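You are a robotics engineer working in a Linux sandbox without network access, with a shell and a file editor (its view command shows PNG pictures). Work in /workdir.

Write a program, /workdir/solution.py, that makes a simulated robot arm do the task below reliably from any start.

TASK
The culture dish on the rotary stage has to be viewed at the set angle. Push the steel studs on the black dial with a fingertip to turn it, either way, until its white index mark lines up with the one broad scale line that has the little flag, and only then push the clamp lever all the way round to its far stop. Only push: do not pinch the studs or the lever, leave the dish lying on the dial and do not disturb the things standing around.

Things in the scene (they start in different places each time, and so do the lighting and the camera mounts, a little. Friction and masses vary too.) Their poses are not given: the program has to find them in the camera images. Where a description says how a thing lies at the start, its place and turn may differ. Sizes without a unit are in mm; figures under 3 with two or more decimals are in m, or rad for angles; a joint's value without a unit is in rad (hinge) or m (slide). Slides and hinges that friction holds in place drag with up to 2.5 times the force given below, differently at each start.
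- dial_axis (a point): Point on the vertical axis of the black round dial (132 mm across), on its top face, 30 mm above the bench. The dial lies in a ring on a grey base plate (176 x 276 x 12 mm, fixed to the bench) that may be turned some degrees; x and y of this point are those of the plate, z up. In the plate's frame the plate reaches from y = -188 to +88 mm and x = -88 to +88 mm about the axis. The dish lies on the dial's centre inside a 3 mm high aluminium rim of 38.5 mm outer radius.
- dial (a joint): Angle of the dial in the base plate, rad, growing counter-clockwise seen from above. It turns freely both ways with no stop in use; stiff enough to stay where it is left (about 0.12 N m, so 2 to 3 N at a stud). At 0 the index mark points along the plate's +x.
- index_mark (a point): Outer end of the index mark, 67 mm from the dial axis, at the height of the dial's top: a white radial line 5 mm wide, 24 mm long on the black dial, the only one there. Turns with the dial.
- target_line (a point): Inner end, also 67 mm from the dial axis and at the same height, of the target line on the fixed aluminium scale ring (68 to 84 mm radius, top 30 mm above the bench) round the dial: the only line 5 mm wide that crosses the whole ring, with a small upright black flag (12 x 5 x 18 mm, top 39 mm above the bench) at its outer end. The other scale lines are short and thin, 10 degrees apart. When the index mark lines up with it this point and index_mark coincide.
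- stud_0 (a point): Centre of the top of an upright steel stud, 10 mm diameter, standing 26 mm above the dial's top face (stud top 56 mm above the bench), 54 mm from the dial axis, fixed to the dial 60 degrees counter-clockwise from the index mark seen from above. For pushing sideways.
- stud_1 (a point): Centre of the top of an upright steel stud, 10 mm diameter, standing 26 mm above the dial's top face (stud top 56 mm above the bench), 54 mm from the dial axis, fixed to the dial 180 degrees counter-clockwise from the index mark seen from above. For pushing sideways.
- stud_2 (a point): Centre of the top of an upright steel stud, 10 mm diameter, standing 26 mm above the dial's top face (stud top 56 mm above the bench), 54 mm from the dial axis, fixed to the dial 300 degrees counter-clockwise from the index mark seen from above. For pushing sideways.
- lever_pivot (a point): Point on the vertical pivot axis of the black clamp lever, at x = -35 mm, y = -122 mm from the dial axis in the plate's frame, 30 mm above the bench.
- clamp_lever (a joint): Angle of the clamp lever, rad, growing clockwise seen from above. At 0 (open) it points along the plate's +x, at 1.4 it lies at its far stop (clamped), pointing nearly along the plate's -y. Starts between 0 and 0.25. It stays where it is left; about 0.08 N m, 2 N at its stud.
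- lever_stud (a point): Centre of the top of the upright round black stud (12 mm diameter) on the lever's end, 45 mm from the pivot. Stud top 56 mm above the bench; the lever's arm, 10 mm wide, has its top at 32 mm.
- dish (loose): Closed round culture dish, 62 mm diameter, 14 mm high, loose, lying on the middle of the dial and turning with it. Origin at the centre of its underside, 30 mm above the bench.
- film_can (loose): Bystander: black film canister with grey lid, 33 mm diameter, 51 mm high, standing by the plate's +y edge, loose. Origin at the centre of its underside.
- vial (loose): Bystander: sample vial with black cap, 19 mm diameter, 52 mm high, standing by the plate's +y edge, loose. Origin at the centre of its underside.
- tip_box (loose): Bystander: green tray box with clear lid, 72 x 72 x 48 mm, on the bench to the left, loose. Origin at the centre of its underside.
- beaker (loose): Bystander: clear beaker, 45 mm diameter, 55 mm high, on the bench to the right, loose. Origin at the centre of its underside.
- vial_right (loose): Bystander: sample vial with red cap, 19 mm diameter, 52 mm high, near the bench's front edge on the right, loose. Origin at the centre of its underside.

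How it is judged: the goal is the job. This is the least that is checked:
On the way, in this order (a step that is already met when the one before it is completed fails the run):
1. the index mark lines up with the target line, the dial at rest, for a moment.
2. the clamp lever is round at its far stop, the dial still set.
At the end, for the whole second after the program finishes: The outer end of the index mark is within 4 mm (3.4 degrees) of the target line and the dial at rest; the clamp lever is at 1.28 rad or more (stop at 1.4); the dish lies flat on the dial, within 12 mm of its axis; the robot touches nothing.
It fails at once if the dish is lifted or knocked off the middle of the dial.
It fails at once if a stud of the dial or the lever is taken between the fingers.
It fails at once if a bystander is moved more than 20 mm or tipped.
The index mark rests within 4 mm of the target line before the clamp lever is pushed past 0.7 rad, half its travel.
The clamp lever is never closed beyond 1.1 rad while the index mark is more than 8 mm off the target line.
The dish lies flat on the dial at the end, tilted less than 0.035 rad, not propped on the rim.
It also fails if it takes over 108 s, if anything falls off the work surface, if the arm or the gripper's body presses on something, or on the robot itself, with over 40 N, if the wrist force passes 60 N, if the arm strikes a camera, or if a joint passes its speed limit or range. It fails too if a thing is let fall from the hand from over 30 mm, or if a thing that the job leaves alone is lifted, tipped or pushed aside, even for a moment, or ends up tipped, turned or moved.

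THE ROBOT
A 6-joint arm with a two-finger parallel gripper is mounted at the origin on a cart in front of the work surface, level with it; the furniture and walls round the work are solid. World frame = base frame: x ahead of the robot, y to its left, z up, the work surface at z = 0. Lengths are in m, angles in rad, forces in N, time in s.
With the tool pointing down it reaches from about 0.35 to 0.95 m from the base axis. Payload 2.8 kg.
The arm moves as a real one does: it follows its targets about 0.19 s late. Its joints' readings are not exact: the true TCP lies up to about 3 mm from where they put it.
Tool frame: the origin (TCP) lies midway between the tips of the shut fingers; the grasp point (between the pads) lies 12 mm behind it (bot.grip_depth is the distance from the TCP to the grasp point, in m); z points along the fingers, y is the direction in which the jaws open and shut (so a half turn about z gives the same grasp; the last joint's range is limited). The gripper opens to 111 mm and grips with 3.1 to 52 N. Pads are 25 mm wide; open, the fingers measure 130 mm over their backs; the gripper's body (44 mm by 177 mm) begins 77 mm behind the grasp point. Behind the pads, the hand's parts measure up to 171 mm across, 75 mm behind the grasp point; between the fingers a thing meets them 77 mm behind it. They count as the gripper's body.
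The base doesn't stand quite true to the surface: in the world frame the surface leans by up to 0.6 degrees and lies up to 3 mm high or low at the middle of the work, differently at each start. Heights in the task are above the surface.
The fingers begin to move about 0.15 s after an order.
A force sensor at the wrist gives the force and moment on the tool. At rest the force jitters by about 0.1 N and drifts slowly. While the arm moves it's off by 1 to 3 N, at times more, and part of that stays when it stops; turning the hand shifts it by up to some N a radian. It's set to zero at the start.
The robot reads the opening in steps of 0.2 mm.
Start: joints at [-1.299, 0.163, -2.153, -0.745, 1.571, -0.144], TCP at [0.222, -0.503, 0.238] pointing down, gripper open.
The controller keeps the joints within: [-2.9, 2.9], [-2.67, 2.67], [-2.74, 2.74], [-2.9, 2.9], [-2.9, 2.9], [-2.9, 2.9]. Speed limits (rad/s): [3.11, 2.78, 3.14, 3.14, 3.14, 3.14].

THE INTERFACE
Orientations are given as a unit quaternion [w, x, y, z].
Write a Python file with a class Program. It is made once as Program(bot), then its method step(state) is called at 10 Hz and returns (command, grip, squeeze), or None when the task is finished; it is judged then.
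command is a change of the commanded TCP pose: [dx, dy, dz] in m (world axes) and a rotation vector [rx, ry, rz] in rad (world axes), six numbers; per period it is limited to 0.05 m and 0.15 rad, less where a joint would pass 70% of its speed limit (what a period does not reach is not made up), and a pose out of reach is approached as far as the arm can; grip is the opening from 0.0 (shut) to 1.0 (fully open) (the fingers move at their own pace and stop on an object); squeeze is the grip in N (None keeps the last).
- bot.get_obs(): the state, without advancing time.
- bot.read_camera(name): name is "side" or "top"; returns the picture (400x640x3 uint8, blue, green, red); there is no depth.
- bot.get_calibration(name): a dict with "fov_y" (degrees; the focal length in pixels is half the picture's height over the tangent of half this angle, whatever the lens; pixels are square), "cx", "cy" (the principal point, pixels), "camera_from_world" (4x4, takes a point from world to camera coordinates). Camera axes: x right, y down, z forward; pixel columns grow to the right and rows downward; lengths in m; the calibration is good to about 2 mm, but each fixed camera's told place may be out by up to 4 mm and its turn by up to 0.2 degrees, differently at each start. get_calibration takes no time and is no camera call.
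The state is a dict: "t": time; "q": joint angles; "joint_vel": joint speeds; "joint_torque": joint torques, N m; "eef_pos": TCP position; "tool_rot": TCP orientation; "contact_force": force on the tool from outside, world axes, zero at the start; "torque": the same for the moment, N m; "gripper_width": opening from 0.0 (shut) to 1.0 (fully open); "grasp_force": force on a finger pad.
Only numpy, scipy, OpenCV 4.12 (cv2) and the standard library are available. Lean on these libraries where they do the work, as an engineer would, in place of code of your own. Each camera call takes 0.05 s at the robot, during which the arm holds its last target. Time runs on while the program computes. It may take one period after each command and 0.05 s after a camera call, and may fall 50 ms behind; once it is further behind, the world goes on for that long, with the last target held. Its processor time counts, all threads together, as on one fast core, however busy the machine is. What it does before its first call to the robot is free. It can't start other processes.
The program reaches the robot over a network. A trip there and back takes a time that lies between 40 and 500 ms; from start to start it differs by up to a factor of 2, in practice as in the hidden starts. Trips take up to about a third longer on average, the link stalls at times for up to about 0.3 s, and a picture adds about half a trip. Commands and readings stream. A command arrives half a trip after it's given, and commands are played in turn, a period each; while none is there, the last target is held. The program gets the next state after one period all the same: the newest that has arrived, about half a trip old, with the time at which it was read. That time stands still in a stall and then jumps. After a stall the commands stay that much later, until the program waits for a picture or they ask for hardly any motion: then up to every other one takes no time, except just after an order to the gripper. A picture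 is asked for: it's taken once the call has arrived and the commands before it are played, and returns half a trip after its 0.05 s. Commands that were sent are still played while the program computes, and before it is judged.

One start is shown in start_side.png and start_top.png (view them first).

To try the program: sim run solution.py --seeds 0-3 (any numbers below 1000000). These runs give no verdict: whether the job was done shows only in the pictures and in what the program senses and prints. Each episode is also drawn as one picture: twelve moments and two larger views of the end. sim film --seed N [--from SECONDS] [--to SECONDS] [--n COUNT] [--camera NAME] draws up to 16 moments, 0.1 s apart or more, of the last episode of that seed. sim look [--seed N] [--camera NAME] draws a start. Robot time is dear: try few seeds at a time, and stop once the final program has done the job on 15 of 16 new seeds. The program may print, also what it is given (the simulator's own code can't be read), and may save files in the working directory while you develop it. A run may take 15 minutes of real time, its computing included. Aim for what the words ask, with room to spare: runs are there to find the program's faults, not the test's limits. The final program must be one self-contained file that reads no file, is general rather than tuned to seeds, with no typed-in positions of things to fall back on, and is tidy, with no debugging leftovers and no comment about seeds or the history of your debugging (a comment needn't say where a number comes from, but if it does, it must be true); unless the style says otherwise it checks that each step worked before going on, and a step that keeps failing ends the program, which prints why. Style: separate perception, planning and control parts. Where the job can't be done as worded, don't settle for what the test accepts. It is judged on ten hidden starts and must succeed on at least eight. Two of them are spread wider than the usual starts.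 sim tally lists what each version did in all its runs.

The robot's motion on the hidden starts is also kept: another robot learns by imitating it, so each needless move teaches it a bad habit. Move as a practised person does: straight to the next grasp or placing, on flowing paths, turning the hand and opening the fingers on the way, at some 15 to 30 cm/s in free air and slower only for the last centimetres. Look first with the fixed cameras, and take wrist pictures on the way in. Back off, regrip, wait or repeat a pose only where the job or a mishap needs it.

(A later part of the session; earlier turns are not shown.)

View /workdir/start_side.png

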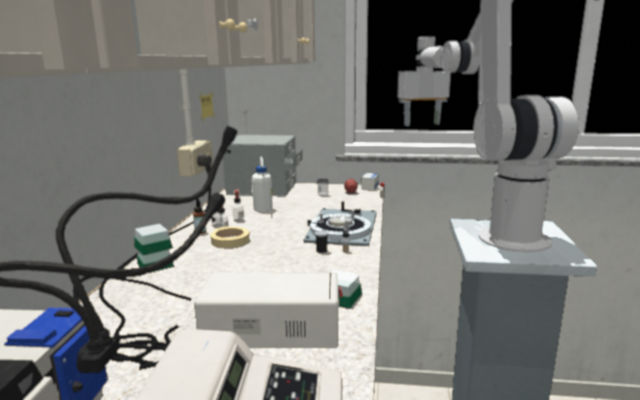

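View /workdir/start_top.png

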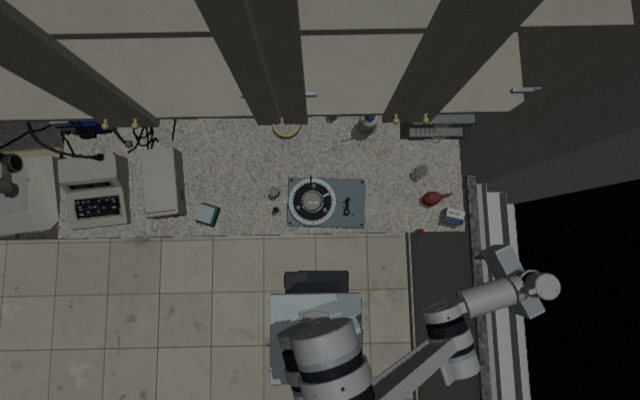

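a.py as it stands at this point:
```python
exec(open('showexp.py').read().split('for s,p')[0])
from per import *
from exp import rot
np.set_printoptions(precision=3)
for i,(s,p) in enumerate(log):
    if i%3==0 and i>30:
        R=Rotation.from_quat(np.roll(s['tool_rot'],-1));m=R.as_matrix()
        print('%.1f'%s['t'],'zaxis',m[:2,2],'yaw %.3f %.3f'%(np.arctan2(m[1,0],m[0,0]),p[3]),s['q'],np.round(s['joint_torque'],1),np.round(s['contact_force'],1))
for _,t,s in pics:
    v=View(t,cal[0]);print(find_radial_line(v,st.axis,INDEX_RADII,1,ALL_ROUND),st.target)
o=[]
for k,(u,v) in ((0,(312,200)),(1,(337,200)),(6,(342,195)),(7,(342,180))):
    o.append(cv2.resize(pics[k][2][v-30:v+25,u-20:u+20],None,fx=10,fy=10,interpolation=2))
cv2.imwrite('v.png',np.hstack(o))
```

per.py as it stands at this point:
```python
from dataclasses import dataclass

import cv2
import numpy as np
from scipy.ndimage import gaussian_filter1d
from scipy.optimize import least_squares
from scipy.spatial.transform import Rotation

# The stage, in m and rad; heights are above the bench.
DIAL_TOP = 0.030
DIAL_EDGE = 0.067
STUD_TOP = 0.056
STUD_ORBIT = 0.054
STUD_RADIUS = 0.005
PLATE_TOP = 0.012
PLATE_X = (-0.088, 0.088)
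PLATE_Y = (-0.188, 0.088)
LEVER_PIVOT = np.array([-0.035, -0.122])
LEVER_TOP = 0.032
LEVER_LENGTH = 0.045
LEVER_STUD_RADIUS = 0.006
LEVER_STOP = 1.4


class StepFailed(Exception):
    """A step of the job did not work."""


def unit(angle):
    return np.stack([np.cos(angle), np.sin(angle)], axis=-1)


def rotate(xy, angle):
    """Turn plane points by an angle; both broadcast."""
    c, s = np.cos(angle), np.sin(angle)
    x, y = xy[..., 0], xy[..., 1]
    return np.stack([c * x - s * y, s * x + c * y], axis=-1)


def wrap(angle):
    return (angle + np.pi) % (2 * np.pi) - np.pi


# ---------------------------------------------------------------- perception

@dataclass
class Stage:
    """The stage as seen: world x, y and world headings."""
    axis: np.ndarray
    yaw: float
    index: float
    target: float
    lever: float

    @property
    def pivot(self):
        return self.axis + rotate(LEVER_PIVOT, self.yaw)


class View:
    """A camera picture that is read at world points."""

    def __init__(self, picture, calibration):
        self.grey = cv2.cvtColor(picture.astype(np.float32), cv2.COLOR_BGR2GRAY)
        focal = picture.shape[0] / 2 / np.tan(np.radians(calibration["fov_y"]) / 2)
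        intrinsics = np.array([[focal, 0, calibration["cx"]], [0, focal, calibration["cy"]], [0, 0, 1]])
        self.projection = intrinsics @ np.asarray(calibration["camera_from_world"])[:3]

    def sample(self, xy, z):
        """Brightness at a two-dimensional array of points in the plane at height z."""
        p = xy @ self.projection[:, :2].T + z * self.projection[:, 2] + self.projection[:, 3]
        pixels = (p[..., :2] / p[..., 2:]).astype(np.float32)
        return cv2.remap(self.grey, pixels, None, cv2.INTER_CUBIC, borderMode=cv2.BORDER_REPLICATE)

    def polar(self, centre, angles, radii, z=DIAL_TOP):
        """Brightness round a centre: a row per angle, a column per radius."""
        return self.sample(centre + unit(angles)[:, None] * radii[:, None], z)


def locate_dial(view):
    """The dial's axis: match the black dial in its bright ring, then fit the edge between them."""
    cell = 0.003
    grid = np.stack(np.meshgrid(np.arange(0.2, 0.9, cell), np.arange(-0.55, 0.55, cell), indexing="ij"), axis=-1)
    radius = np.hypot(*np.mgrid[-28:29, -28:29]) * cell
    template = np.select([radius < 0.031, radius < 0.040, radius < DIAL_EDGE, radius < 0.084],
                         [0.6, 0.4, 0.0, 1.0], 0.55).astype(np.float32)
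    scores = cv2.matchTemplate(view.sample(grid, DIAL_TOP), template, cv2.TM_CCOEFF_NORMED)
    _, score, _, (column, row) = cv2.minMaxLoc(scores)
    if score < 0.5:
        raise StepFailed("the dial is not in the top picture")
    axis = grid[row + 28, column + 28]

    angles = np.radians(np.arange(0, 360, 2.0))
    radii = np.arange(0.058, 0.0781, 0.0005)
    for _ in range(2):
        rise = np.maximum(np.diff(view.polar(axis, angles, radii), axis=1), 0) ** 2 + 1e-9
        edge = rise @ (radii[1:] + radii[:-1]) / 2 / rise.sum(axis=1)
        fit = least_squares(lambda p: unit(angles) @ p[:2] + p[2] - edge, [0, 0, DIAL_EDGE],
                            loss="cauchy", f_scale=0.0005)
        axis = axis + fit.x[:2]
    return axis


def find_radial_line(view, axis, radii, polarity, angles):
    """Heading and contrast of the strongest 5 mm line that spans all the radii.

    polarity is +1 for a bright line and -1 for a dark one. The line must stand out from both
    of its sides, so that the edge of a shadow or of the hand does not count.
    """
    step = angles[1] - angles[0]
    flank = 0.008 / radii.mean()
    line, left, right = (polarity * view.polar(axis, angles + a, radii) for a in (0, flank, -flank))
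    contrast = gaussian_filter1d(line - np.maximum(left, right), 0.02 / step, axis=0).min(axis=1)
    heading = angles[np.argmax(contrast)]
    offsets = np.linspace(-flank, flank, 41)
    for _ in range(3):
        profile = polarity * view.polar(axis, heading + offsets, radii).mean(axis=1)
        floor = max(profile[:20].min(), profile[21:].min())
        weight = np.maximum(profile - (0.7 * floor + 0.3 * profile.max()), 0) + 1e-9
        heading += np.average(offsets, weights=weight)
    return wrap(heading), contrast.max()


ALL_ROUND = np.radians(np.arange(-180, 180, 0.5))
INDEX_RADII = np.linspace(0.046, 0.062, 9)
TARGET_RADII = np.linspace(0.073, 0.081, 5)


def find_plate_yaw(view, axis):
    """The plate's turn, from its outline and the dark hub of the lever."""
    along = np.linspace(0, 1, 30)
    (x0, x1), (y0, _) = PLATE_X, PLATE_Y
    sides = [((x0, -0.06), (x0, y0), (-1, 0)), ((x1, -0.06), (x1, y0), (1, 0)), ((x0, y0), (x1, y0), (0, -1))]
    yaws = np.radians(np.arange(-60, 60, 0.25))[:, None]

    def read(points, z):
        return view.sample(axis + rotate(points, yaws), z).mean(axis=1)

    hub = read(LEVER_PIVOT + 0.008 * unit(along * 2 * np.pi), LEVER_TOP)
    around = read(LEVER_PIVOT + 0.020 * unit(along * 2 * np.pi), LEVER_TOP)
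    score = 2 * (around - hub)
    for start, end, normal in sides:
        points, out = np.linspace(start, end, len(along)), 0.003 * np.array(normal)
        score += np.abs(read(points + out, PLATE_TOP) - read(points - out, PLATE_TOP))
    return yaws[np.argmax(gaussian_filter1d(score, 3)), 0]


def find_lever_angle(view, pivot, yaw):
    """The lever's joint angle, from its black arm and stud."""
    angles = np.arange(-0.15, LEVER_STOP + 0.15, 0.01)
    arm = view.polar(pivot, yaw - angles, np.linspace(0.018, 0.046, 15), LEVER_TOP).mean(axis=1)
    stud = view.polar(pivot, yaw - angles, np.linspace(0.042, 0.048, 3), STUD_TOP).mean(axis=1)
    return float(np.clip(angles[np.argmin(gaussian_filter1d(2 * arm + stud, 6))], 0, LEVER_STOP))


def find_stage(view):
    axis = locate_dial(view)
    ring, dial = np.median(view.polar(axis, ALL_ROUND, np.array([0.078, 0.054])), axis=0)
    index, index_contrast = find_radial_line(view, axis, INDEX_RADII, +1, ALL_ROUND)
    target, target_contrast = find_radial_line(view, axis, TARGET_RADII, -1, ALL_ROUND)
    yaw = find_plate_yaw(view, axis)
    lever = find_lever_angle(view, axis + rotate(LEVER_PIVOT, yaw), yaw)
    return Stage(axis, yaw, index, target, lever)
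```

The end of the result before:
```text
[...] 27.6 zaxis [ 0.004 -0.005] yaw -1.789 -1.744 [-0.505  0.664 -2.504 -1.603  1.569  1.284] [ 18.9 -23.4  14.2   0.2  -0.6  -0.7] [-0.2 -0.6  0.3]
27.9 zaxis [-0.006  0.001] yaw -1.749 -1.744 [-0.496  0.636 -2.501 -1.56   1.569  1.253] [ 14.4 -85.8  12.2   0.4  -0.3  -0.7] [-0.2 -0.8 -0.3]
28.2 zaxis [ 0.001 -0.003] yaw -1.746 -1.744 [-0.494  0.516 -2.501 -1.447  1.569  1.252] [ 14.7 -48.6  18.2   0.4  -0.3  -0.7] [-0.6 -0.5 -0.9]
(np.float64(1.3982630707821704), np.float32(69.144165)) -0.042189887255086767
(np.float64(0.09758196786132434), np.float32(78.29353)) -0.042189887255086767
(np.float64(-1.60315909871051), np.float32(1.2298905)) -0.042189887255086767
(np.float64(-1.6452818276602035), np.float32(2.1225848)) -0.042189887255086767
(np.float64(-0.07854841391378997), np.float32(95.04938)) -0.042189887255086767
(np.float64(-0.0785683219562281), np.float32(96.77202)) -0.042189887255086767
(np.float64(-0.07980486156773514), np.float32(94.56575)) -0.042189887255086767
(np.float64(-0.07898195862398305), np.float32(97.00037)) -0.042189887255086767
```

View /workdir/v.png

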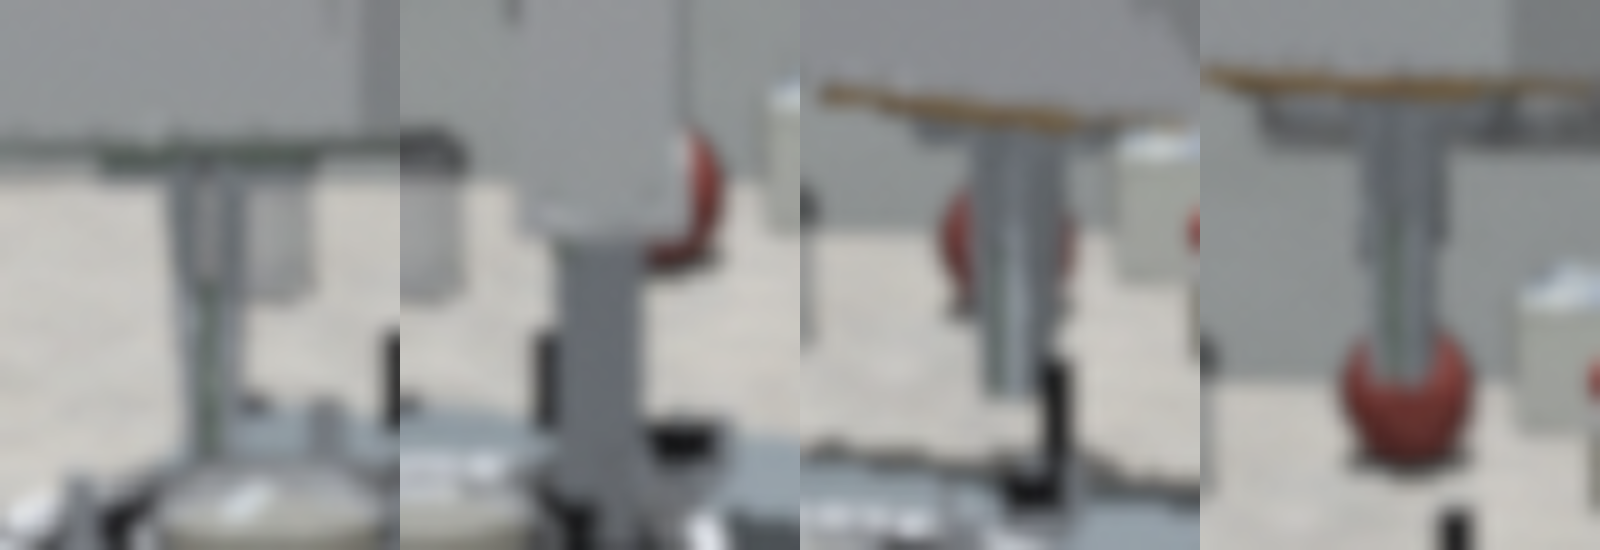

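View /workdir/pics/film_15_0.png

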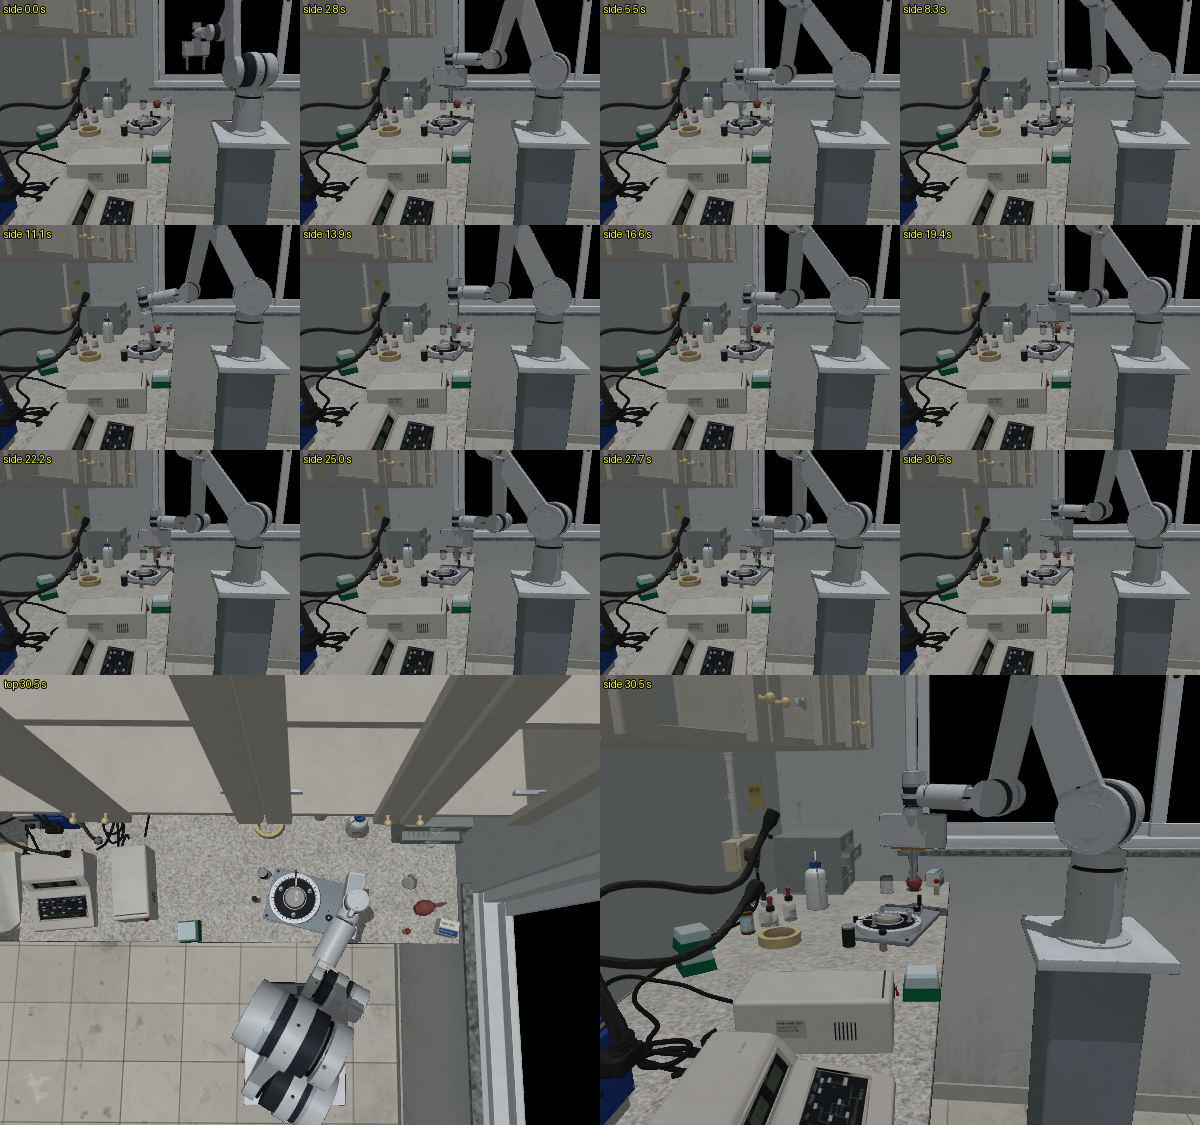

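```bash
cd /workdir; cat > solution.py <<'E'
"""Set the rotary stage's dial to the flagged line, then push its clamp lever to the far stop.

The shut fingers push with the back of one finger, the hand turning with the stud. The dial is
pushed by the stud opposite the index mark, which leaves the mark in view of the top camera: the
push pauses short of the line, and the rest is measured in a picture. The lever's stop is felt.

A pose is [x, y, z, yaw] with the tool pointing down; a heading is a world angle about z.
"""
from collections import deque
from dataclasses import dataclass

import cv2
import numpy as np
from scipy.ndimage import gaussian_filter1d
from scipy.optimize import least_squares
from scipy.spatial.transform import Rotation

# The stage, in m and rad; heights are above the bench.
DIAL_TOP = 0.030
DIAL_EDGE = 0.067
RING_EDGE = 0.084
RIM_EDGE = 0.0385
DISH_EDGE = 0.031
STUD_TOP = 0.056
STUD_ORBIT = 0.054
STUD_RADIUS = 0.005
PLATE_TOP = 0.012
PLATE_HALF_WIDTH = 0.088
PLATE_END = -0.188
LEVER_PIVOT = np.array([-0.035, -0.122])
LEVER_TOP = 0.032
LEVER_LENGTH = 0.045
LEVER_STUD_RADIUS = 0.006
LEVER_STOP = 1.4


class StepFailed(Exception):
    """A step of the job did not work."""


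def unit(angle):
    return np.stack([np.cos(angle), np.sin(angle)], axis=-1)


def rotate(xy, angle):
    """Turn points of the plane by an angle; the two broadcast."""
    c, s = np.cos(angle), np.sin(angle)
    x, y = xy[..., 0], xy[..., 1]
    return np.stack([c * x - s * y, s * x + c * y], axis=-1)


def wrap(angle):
    return (angle + np.pi) % (2 * np.pi) - np.pi


# ------------------------------------------------------------------------------- perception

ALL_ROUND = np.radians(np.arange(-180, 180, 0.5))
INDEX_RADII = np.linspace(0.046, 0.062, 9)
TARGET_RADII = np.linspace(0.073, 0.081, 5)
MIN_CONTRAST = 0.17     # of a line, as a share of the step from the black dial to its ring
INDEX_WINDOW = 0.6      # rad either side of where the index mark is expected


@dataclass
class Stage:
    """The stage as first seen."""
    axis: np.ndarray    # x, y of the dial's axis
    yaw: float          # heading of the plate's +x
    index: float        # heading of the index mark
    target: float       # heading of the target line
    lever: float        # joint angle of the lever
    contrast: float     # brightness of the ring above that of the dial

    @property
    def pivot(self):
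        return self.axis + rotate(LEVER_PIVOT, self.yaw)


class View:
    """A picture from the top camera, read at world points."""

    def __init__(self, picture, calibration):
        self.grey = cv2.cvtColor(picture.astype(np.float32), cv2.COLOR_BGR2GRAY)
        focal = picture.shape[0] / 2 / np.tan(np.radians(calibration["fov_y"]) / 2)
        intrinsics = np.array([[focal, 0, calibration["cx"]], [0, focal, calibration["cy"]], [0, 0, 1]])
        self.projection = intrinsics @ np.asarray(calibration["camera_from_world"])[:3]

    def sample(self, xy, z):
        """Brightness at a two-dimensional array of points in the plane at height z."""
        p = xy @ self.projection[:, :2].T + z * self.projection[:, 2] + self.projection[:, 3]
        pixels = (p[..., :2] / p[..., 2:]).astype(np.float32)
        return cv2.remap(self.grey, pixels, None, cv2.INTER_CUBIC, borderMode=cv2.BORDER_REPLICATE)

    def polar(self, centre, headings, radii, z=DIAL_TOP):
        """Brightness round a centre: a row per heading, a column per radius."""
        return self.sample(centre + unit(headings)[:, None] * radii[:, None], z)


def find_dial_axis(view):
    """Match the black dial in its bright ring, then fit a circle to the edge between them."""
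    cell = 0.003
    half = round(RING_EDGE / cell)
    within_reach = np.stack(np.mgrid[0.2:0.9:cell, -0.55:0.55:cell], axis=-1)
    radius = np.hypot(*np.mgrid[-half:half + 1, -half:half + 1]) * cell
    template = np.select([radius < edge for edge in (DISH_EDGE, RIM_EDGE, DIAL_EDGE, RING_EDGE)],
                         [0.6, 0.4, 0.0, 1.0], 0.55).astype(np.float32)
    scores = cv2.matchTemplate(view.sample(within_reach, DIAL_TOP), template, cv2.TM_CCOEFF_NORMED)
    _, score, _, (column, row) = cv2.minMaxLoc(scores)
    if score < 0.5:
        raise StepFailed("the dial is not seen in the top picture")
    axis = within_reach[row + half, column + half]

    headings = ALL_ROUND[::4]
    radii = DIAL_EDGE + np.linspace(-0.009, 0.011, 41)
    for _ in range(2):
        rise = np.maximum(np.diff(view.polar(axis, headings, radii), axis=1), 0) ** 2 + 1e-9
        edge = rise @ (radii[1:] + radii[:-1]) / 2 / rise.sum(axis=1)
        fit = least_squares(lambda p: unit(headings) @ p[:2] + p[2] - edge, [0, 0, DIAL_EDGE],
                            loss="cauchy", f_scale=0.0005)
        axis = axis + fit.x[:2]
    return axis


def find_radial_line(view, axis, headings, radii, contrast):
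    """Heading of the strongest broad line that spans all the radii, or None if there is none.

    contrast is positive for a bright line and negative for a dark one. The line has to stand
    out from both of its sides, so that the edge of a shadow or of the hand does not count.
    """
    flank = 0.008 / radii.mean()
    line, left, right = (view.polar(axis, headings + a, radii) / contrast for a in (0, flank, -flank))
    strength = gaussian_filter1d(line - np.maximum(left, right), 2, axis=0).min(axis=1)
    if strength.max() < MIN_CONTRAST:
        return None
    heading = headings[np.argmax(strength)]
    offsets = np.linspace(-flank, flank, 41)
    for _ in range(3):
        profile = view.polar(axis, heading + offsets, radii).mean(axis=1) / contrast
        floor = max(profile[offsets < 0].min(), profile[offsets > 0].min())
        weights = np.maximum(profile - (0.7 * floor + 0.3 * profile.max()), 0) + 1e-9
        heading += np.average(offsets, weights=weights)
    return wrap(heading)


def find_plate_yaw(view, axis):
    """The plate's heading, from the outline of its lever end and the lever's dark hub."""
    yaws = np.radians(np.arange(-60, 60, 0.25))

    def brightness(points, z):
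        return view.sample(axis + rotate(points, yaws[:, None]), z).mean(axis=1)

    circle = unit(ALL_ROUND[::24])
    score = 2 * (brightness(LEVER_PIVOT + 0.020 * circle, LEVER_TOP)
                 - brightness(LEVER_PIVOT + 0.008 * circle, LEVER_TOP))
    x, y = PLATE_HALF_WIDTH, PLATE_END
    for start, end, normal in (((-x, -0.06), (-x, y), (-1, 0)), ((x, -0.06), (x, y), (1, 0)),
                               ((-x, y), (x, y), (0, -1))):
        side, out = np.linspace(start, end, 30), 0.003 * np.array(normal)
        score += np.abs(brightness(side + out, PLATE_TOP) - brightness(side - out, PLATE_TOP))
    return yaws[np.argmax(gaussian_filter1d(score, 3))]


def find_lever_angle(view, pivot, yaw):
    """The lever's joint angle, from its black arm and stud."""
    angles = np.arange(-0.15, LEVER_STOP + 0.15, 0.01)
    arm = view.polar(pivot, yaw - angles, np.linspace(0.018, LEVER_LENGTH, 15), LEVER_TOP)
    stud = view.polar(pivot, yaw - angles, LEVER_LENGTH + np.linspace(-0.003, 0.003, 3), STUD_TOP)
    brightness = gaussian_filter1d(2 * arm.mean(axis=1) + stud.mean(axis=1), 6)
    return np.clip(angles[np.argmin(brightness)], 0, LEVER_STOP)


def find_stage(view):
    axis = find_dial_axis(view)
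    contrast = np.median(view.polar(axis, ALL_ROUND, TARGET_RADII)) \
        - np.median(view.polar(axis, ALL_ROUND, INDEX_RADII))
    index = find_radial_line(view, axis, ALL_ROUND, INDEX_RADII, contrast)
    target = find_radial_line(view, axis, ALL_ROUND, TARGET_RADII, -contrast)
    if index is None or target is None:
        raise StepFailed("the index mark or the target line is not seen in the top picture")
    yaw = find_plate_yaw(view, axis)
    lever = find_lever_angle(view, axis + rotate(LEVER_PIVOT, yaw), yaw)
    return Stage(axis, yaw, index, target, lever, contrast)


def find_index(view, stage, expected=None):
    """Heading of the index mark, near the expected one if given; None if it is hidden."""
    headings = ALL_ROUND if expected is None else expected + ALL_ROUND[np.abs(ALL_ROUND) < INDEX_WINDOW]
    return find_radial_line(view, stage.axis, headings, INDEX_RADII, stage.contrast)


# --------------------------------------------------------------------------------- planning

PERIOD = 0.1
PUSH_HEIGHT = 0.043         # of the fingertips: half way up the studs
CLEAR_HEIGHT = 0.080        # of the fingertips: over everything on and near the stage
FINGER_BACK = 0.0075        # from the TCP to the back of a shut finger, near its tip
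ENTRY_GAP = 0.012           # between finger and stud on the way down
DISH_BERTH = 0.002          # the finger runs this far outside the studs' orbit, away from the dish
WRIST_RANGE = 2.78          # of the last joint, with a margin
TRAVEL_SPEED = 0.28         # m/s
TURN_SPEED = 1.35           # rad/s


class Wrist:
    """Which hand yaws the last joint allows, with the tool pointing down."""

    def __init__(self, q, pose):
        self.sideways = pose[:2] @ unit(q[0] + np.pi / 2)
        self.zero = pose[3] - q[0] + q[5]

    def clip(self, yaw, xy):
        base = np.arctan2(xy[1], xy[0]) - np.arcsin(self.sideways / np.hypot(*xy))
        return np.clip(yaw, base + self.zero - WRIST_RANGE, base + self.zero + WRIST_RANGE)


@dataclass
class Push:
    """The finger's path behind a stud that swings round a centre.

    A place on it is the stud's travel in rad from where it stood. The finger's back faces along
    the stud's path, or as nearly so as the wrist allows.
    """
    centre: np.ndarray
    orbit: float
    stud_radius: float
    start: float            # heading of the stud from the centre
    direction: float        # +1 counter-clockwise, -1 clockwise
    half_turns: int         # picks the finger that pushes and the wrist's winding
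    wrist: Wrist

    @property
    def entry(self):
        return -ENTRY_GAP / self.orbit

    def heading(self, travel):
        return self.start + self.direction * travel

    def normal(self, yaw):
        """The direction in which the finger's back faces."""
        return self.direction * unit(yaw - self.half_turns * np.pi + np.pi / 2)

    def pose(self, travel):
        heading = self.heading(travel)
        stud = self.centre + self.orbit * unit(heading)
        yaw = self.wrist.clip(heading + self.half_turns * np.pi, stud)
        return np.r_[stud - (self.stud_radius + FINGER_BACK) * self.normal(yaw), PUSH_HEIGHT, yaw]

    def skew(self, travel):
        return abs(self.pose(travel)[3] - self.heading(travel) - self.half_turns * np.pi)

    def locate(self, pose):
        """The travel at which a pose would put the stud, and how far outside the path it is."""
        stud = pose[:2] + (self.stud_radius + FINGER_BACK) * self.normal(pose[3]) - self.centre
        facing = pose[3] - self.half_turns * np.pi
        heading = facing + wrap(np.arctan2(stud[1], stud[0]) - facing)
        return self.direction * (heading - self.start), np.hypot(*stud) - self.orbit


def plan_push(centre, orbit, stud_radius, start, turn, wrist, yaw_before, yaw_after=None):
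    """The push that stays square to the stud with the least turning of the hand around it."""
    def cost(push):
        turning = abs(push.pose(push.entry)[3] - yaw_before)
        if yaw_after is not None:
            turning += 2 * abs(push.pose(abs(turn))[3] - yaw_after)
        return turning + 20 * (push.skew(0) + push.skew(abs(turn)))

    return min((Push(centre, orbit, stud_radius, start, np.copysign(1, turn), half_turns, wrist)
                for half_turns in range(-3, 4)), key=cost)


def plan_dial_push(stage, index, wrist, yaw):
    """Push the stud opposite the index mark the shorter way round."""
    return plan_push(stage.axis, STUD_ORBIT + DISH_BERTH, STUD_RADIUS, wrap(index + np.pi),
                     wrap(stage.target - index), wrist, yaw, yaw_after=stage.yaw - stage.lever)


def plan_lever_push(stage, lever, wrist, yaw):
    return plan_push(stage.pivot, LEVER_LENGTH, LEVER_STUD_RADIUS, stage.yaw - lever,
                     min(lever - LEVER_STOP, -0.01), wrist, yaw)


def plan_line(change, ramp, speed=TRAVEL_SPEED):
    """Per-period steps of a straight change of pose, eased in and out over `ramp` periods."""
    seconds = max(np.linalg.norm(change[:3]) / speed, abs(change[3]) / TURN_SPEED)
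    cruise = np.ones(max(1, int(np.ceil(seconds / PERIOD))))
    shares = np.convolve(cruise, np.hanning(ramp + 2)[1:-1])
    return np.outer(shares / shares.sum(), change)


# ---------------------------------------------------------------------------------- control

SQUEEZE = 20.0              # N
PUSH_SPEED = 1.1            # rad/s of the stud
PUSH_ACCELERATION = 2.0     # rad/s^2
TRIM_GAIN = 0.12            # share of the error across the path taken out per period
TRIM_LIMIT = 0.008          # m
SETTLE_PERIODS = 3
DELAY_PERIODS = 5           # from a command to the reading that shows it
BACK_OFF = 0.006            # m
BLOCKED_FORCE = 20.0        # N
CREEP_SPEED = 0.13          # rad/s of the lever while feeling for its stop
STOP_DOUBT = 0.15           # rad before the expected stop at which the creep begins
STOP_WINDOW = 0.3           # rad either side of the expected stop within which it must be felt
TOUCH_FORCE = 7.5           # N, more than the lever drags with
STOP_FORCE = 11.0           # N


class Blocked(Exception):
    """The finger met a force where none belongs."""


class Arm:
    """Moves the fingertips. Motions are generators that yield a command per period.

    Steps wait in a queue, where a motion is added onto the tail of the one before it, so that
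    the two flow into each other.
    """

    def __init__(self, state):
        self.state = state
        self.fresh = True
        self.yaw_near = 0.0
        self.commanded = self.measured
        self.yaw_near = self.commanded[3]
        self.queue = deque()
        self.wrist = Wrist(state["q"], self.commanded)
        self.push = None
        self.travel = 0.0
        self.trim = np.zeros(2)

    def update(self, state):
        self.fresh = state["t"] > self.state["t"]
        self.state = state
        self.yaw_near = self.measured[3]

    @property
    def measured(self):
        x_axis = Rotation.from_quat(np.roll(self.state["tool_rot"], -1)).apply([1, 0, 0])
        yaw = self.yaw_near + wrap(np.arctan2(x_axis[1], x_axis[0]) - self.yaw_near)
        return np.r_[self.state["eef_pos"], yaw]

    @property
    def force(self):
        return np.asarray(self.state["contact_force"])

    @property
    def destination(self):
        return self.commanded + sum(self.queue)

    def tick(self, extra=0.0, guarded=True):
        if guarded and np.linalg.norm(self.force) > BLOCKED_FORCE:
            self.queue.clear()
            raise Blocked
        step = (self.queue.popleft() if self.queue else np.zeros(4)) + extra
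        self.commanded = self.commanded + step
        yield np.r_[step[:3], 0.0, 0.0, step[3]], 0.0, SQUEEZE

    def move(self, pose, ramp, speed=TRAVEL_SPEED, overlap=0, guarded=True):
        """Go straight to a pose; the last `overlap` periods are left to run with the next motion."""
        for i, step in enumerate(plan_line(pose - self.destination, ramp, speed)):
            if i < len(self.queue):
                self.queue[i] = self.queue[i] + step
            else:
                self.queue.append(step)
        while len(self.queue) > overlap:
            yield from self.tick(guarded=guarded)

    def settle(self):
        for _ in range(len(self.queue) + SETTLE_PERIODS):
            yield from self.tick(guarded=False)

    def move_over(self, pose, overlap=0):
        """Go to a pose's place and yaw at the clear height."""
        over = np.r_[pose[:2], CLEAR_HEIGHT, pose[3]]
        far = np.linalg.norm(over[:2] - self.destination[:2]) > 0.25
        yield from self.move(over, ramp=8 if far else 5, speed=TRAVEL_SPEED if far else 0.2,
                             overlap=overlap, guarded=far)

    def engage(self, push):
        """Come down behind the stud of a push."""
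        entry = push.pose(push.entry)
        yield from self.move_over(entry, overlap=3)
        self.push, self.travel, self.trim = push, push.entry, np.zeros(2)
        yield from self.move(entry, ramp=4, speed=0.1, overlap=2)

    def release(self):
        """Back away from the stud and rise.

        In contact the arm trails its target and it catches up once free, so the way back is
        counted from the measured pose.
        """
        if self.push is None:
            return
        pose = np.r_[self.measured[:3], self.destination[3]]
        pose[:2] -= BACK_OFF * self.push.normal(pose[3])
        self.push = None
        yield from self.move(pose, ramp=3, speed=0.05, overlap=1, guarded=False)
        pose[2] = CLEAR_HEIGHT
        yield from self.move(pose, ramp=4, speed=0.12, overlap=3, guarded=False)

    def advance(self, angle, guarded=True):
        """One period along the push, trimming the finger's radius and height back onto the path."""
        measured = self.measured
        reached, outside = self.push.locate(measured)
        before = self.trimmed_pose()
        if reached > 0 and self.fresh:
            error = np.array([outside, measured[2] - PUSH_HEIGHT])
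            self.trim = np.clip(self.trim - TRIM_GAIN * error, -TRIM_LIMIT, TRIM_LIMIT)
        self.travel += angle
        yield from self.tick(self.trimmed_pose() - before, guarded)

    def trimmed_pose(self):
        outwards = unit(self.push.heading(self.travel))
        return self.push.pose(self.travel) + np.r_[self.trim[0] * outwards, self.trim[1], 0.0]

    def push_by(self, angle):
        """Push on through an angle, from rest to rest."""
        speed = min(PUSH_SPEED, np.sqrt(angle * PUSH_ACCELERATION))
        ramp = max(2, round(speed / PUSH_ACCELERATION / PERIOD))
        for step in plan_line(np.array([angle, 0, 0, 0]), ramp, speed)[:, 0]:
            yield from self.advance(step)

    def push_to_stop(self, expected):
        """Sweep to just short of the expected travel, then creep until the stop pushes back.

        Returns the travel at which it did, or None if there was no stop.
        """
        unloaded = self.force
        under_way = deque(maxlen=DELAY_PERIODS)
        speed = 0.0
        while self.travel < expected + 2 * STOP_WINDOW:
            measured = self.measured
            reached, _ = self.push.locate(measured)
            resistance = -(self.force - unloaded)[:2] @ self.push.normal(measured[3])
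            near = reached > expected - STOP_WINDOW
            if near and resistance > STOP_FORCE:
                return reached
            if reached > expected + STOP_WINDOW:
                break
            to_go = max(expected - STOP_DOUBT - reached - sum(under_way), 0)
            speed = min(PUSH_SPEED, speed + PUSH_ACCELERATION * PERIOD, CREEP_SPEED + 2.5 * to_go)
            if near and (resistance > TOUCH_FORCE or not self.fresh):
                speed = min(speed, CREEP_SPEED / 3)
            under_way.append(speed * PERIOD)
            yield from self.advance(speed * PERIOD)
        return None


# ---------------------------------------------------------------------------------- the job

PAUSE_SHORT = 0.15          # rad before the line at which the first push stops for a look
SET_SHORT = 0.02            # rad short of the line that counts as set
SET_PAST = 0.03             # rad past the line that counts as set
LOST_STUD = 0.35            # rad between finger and dial that means the finger is not at the stud
DIAL_PUSHES = 7
LEVER_TRIES = 2


class Program:
    def __init__(self, bot):
        self.bot = bot
        self.calibration = bot.get_calibration("top")
        self.arm = Arm(bot.get_obs())
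        self.stage = None
        self.job = self.run()

    def step(self, state):
        self.arm.update(state)
        return next(self.job, None)

    def run(self):
        try:
            self.stage = find_stage(self.look())
            yield from self.set_dial()
            yield from self.close_lever()
            yield from self.check_dial()
        except (StepFailed, Blocked) as failure:
            print(f"Giving up: {str(failure) or 'the hand ran into something'}.")
            yield from self.arm.release()
            yield from self.arm.settle()

    def look(self):
        return View(self.bot.read_camera("top"), self.calibration)

    def read_dial(self, expected):
        """Heading of the index mark; the hand steps aside only if the mark is not seen."""
        yield from self.arm.settle()
        index = find_index(self.look(), self.stage, expected)
        if index is None:
            aside = self.stage.axis + rotate(np.array([0.0, PLATE_END]), self.stage.yaw)
            yield from self.arm.release()
            yield from self.arm.move_over(np.r_[aside, 0.0, self.arm.wrist.clip(self.arm.destination[3], aside)])
            yield from self.arm.settle()
            index = find_index(self.look(), self.stage)
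        if index is None:
            raise StepFailed("the index mark is no longer seen")
        return index

    def set_dial(self):
        arm, stage = self.arm, self.stage
        index = stage.index
        lead = None     # how far the dial stands counter-clockwise of where the finger puts it
        for _ in range(DIAL_PUSHES):
            error = wrap(stage.target - index)
            try:
                if arm.push is not None and error * arm.push.direction > 0:
                    push, angle = arm.push, abs(error)
                else:
                    yield from arm.release()
                    push = plan_dial_push(stage, index - (lead or 0.0), arm.wrist, arm.destination[3])
                    if lead is not None:
                        push = plan_push_with_lead(push, error)
                    yield from arm.engage(push)
                    angle = abs(error) - push.entry - (PAUSE_SHORT if lead is None else SET_SHORT / 2)
                yield from arm.push_by(angle)
            except Blocked:
                print("The finger was blocked at the dial.")
                yield from arm.release()
                index, lead = (yield from self.read_dial(None)), None
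                continue
E
python - <<'E'
s=open('/workdir/solution.py').read()
s=s[:s.index('    def set_dial(self):')]
s+='''    def set_dial(self):
        """Push and look in turn until the index mark rests at the target line."""
        arm, stage = self.arm, self.stage
        index = stage.index
        lead = None     # how far the dial is seen counter-clockwise of where the finger puts it
        for _ in range(DIAL_PUSHES):
            error = wrap(stage.target - index)
            try:
                if arm.push is not None and error * arm.push.direction > 0:
                    yield from arm.push_by(abs(error))
                else:
                    yield from arm.release()
                    push = plan_dial_push(stage, index - (lead or 0.0), error, arm.wrist, arm.destination[3])
                    yield from arm.engage(push)
                    short = PAUSE_SHORT if lead is None else SET_SHORT / 2
                    yield from arm.push_by(abs(error) - push.entry - short)
            except Blocked:
                print("The finger was blocked at the dial.")
                yield from arm.release()
                index, lead = (yield from self.read_dial(index)), None
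                continue
            yield from arm.settle()
            push = arm.push
            felt = push.heading(push.locate(arm.measured)[0]) + np.pi
            index = yield from self.read_dial(felt)
            to_go = push.direction * wrap(stage.target - index)
            print(f"Index mark {np.degrees(to_go):.1f} degrees short of the line.")
            if -SET_PAST < to_go < SET_SHORT:
                yield from arm.release()
                return
            lead = wrap(index - felt)
            if abs(lead) > LOST_STUD:
                lead = None
                yield from arm.release()
        raise StepFailed(f"the dial is not set after {DIAL_PUSHES} pushes")

    def close_lever(self):
        """Push the lever round until its stop is felt where it should be."""
        arm, stage = self.arm, self.stage
        expected = LEVER_STOP - stage.lever
        for _ in range(LEVER_TRIES):
            try:
                yield from arm.engage(plan_lever_push(stage, arm.wrist, arm.destination[3]))
                reached = yield from arm.push_to_stop(expected)
            except Blocked:
                reached = None
            yield from arm.release()
            if reached is not None:
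                print(f"Lever's stop felt {reached - expected:+.2f} rad from where it was expected.")
                return
            print("The lever's stop was not felt.")
        raise StepFailed(f"the lever did not reach its stop in {LEVER_TRIES} tries")

    def check_dial(self):
        yield from self.arm.settle()
        index = yield from self.read_dial(self.stage.target)
        error = abs(wrap(self.stage.target - index))
        if error > DIAL_TOLERANCE:
            raise StepFailed(f"the clamped dial is {np.degrees(error):.1f} degrees off the line")
        print(f"Done: clamped with the index mark {np.degrees(error):.1f} degrees off the line.")
'''
s=s.replace('''        yield from self.arm.settle()
        index = find_index(self.look(), self.stage, expected)''','''        index = find_index(self.look(), self.stage, expected)''')
s=s.replace('''                yield from arm.release()
                index, lead = (yield''','''                yield from arm.release()
                yield from arm.settle()
                index, lead = (yield''')
s=s.replace('''def plan_dial_push(stage, index, wrist, yaw):
    """Push the stud opposite the index mark the shorter way round."""
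    return plan_push(stage.axis, STUD_ORBIT + DISH_BERTH, STUD_RADIUS, wrap(index + np.pi),
                     wrap(stage.target - index), wrist, yaw, yaw_after=stage.yaw - stage.lever)


def plan_lever_push(stage, lever, wrist, yaw):
    return plan_push(stage.pivot, LEVER_LENGTH, LEVER_STUD_RADIUS, stage.yaw - lever,
                     min(lever - LEVER_STOP, -0.01), wrist, yaw)''','''def plan_dial_push(stage, index, turn, wrist, yaw):
    """Turn the dial by the stud opposite the index mark."""
    return plan_push(stage.axis, STUD_ORBIT + DISH_BERTH, STUD_RADIUS, wrap(index + np.pi),
                     turn, wrist, yaw, yaw_after=stage.yaw - stage.lever)


def plan_lever_push(stage, wrist, yaw):
    return plan_push(stage.pivot, LEVER_LENGTH, LEVER_STUD_RADIUS, stage.yaw - stage.lever,
                     -(LEVER_STOP - stage.lever), wrist, yaw)''')
s=s.replace("LOST_STUD = 0.35 ","DIAL_TOLERANCE = 0.004 / DIAL_EDGE\nLOST_STUD = 0.35 ")
open('/workdir/solution.py','w').write(s)
E
cat > mkdbg.sh <<'E'
cat solution.py > dbg.py; cat >> dbg.py <<'F'

import pickle,time
Base=Program
class Program(Base):
    def __init__(s,bot):
        s.log=[];s.pics=[];super().__init__(bot)
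    def look(s):
        p=s.bot.read_camera('top');s.pics.append(p);return View(p,s.calibration)
    def step(s,st):
        r=super().step(st);a=s.arm
        s.log.append((st,a.commanded.copy(),a.measured,a.travel if a.push else np.nan,a.push.locate(a.measured) if a.push else (np.nan,np.nan),a.trim.copy()))
        if r is None: pickle.dump((s.log,s.pics,s.calibration,s.stage.__dict__),open('/workdir/data/r_%d.pkl'%(time.time()*1000),'wb'))
        return r
    def run(s):
        yield from super().run()
        print('t',s.arm.state['t'],'turn',np.degrees(wrap(s.stage.target-s.stage.index)),s.stage.axis)
        p=s.arm.destination+[-.03,-.13,.03,0];p[3]=s.arm.wrist.clip(p[3],p[:2])
        yield from s.arm.move(p,4);yield from s.arm.settle()
        v=s.look();e=find_stage(v)
        a=np.arange(1,1.7,.005);b=v.polar(s.stage.pivot,s.stage.yaw-a,np.linspace(.018,.042,15),LEVER_TOP).mean(1)
        print('TRUTH dial',np.degrees(wrap(e.index-e.target)),'lever',a[np.argmin(gaussian_filter1d(b,12))])
F
E
cat > plot.py <<'E'
import pickle,glob,sys,numpy as np
np.set_printoptions(precision=1,suppress=True,linewidth=200)
log,pics,cal,st=pickle.load(open(sorted(glob.glob('data/r_*'))[int(sys.argv[1])],'rb'))
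for s,c,m,tr,(re,out),trim in log[int(sys.argv[2]):]:
    print('%.2f'%s['t'],c[:3]*1e3,'%.2f'%c[3],m[:3]*1e3,'%.2f | tr %.3f re %.3f out %.1f'%(m[3],tr,re,out*1e3),trim*1e3,s['contact_force'],'gf %.1f q6 %.2f'%(s['grasp_force'],s['q'][5]))
E
sh mkdbg.sh; sim run dbg.py --seeds 1; python plot.py -1 15
```

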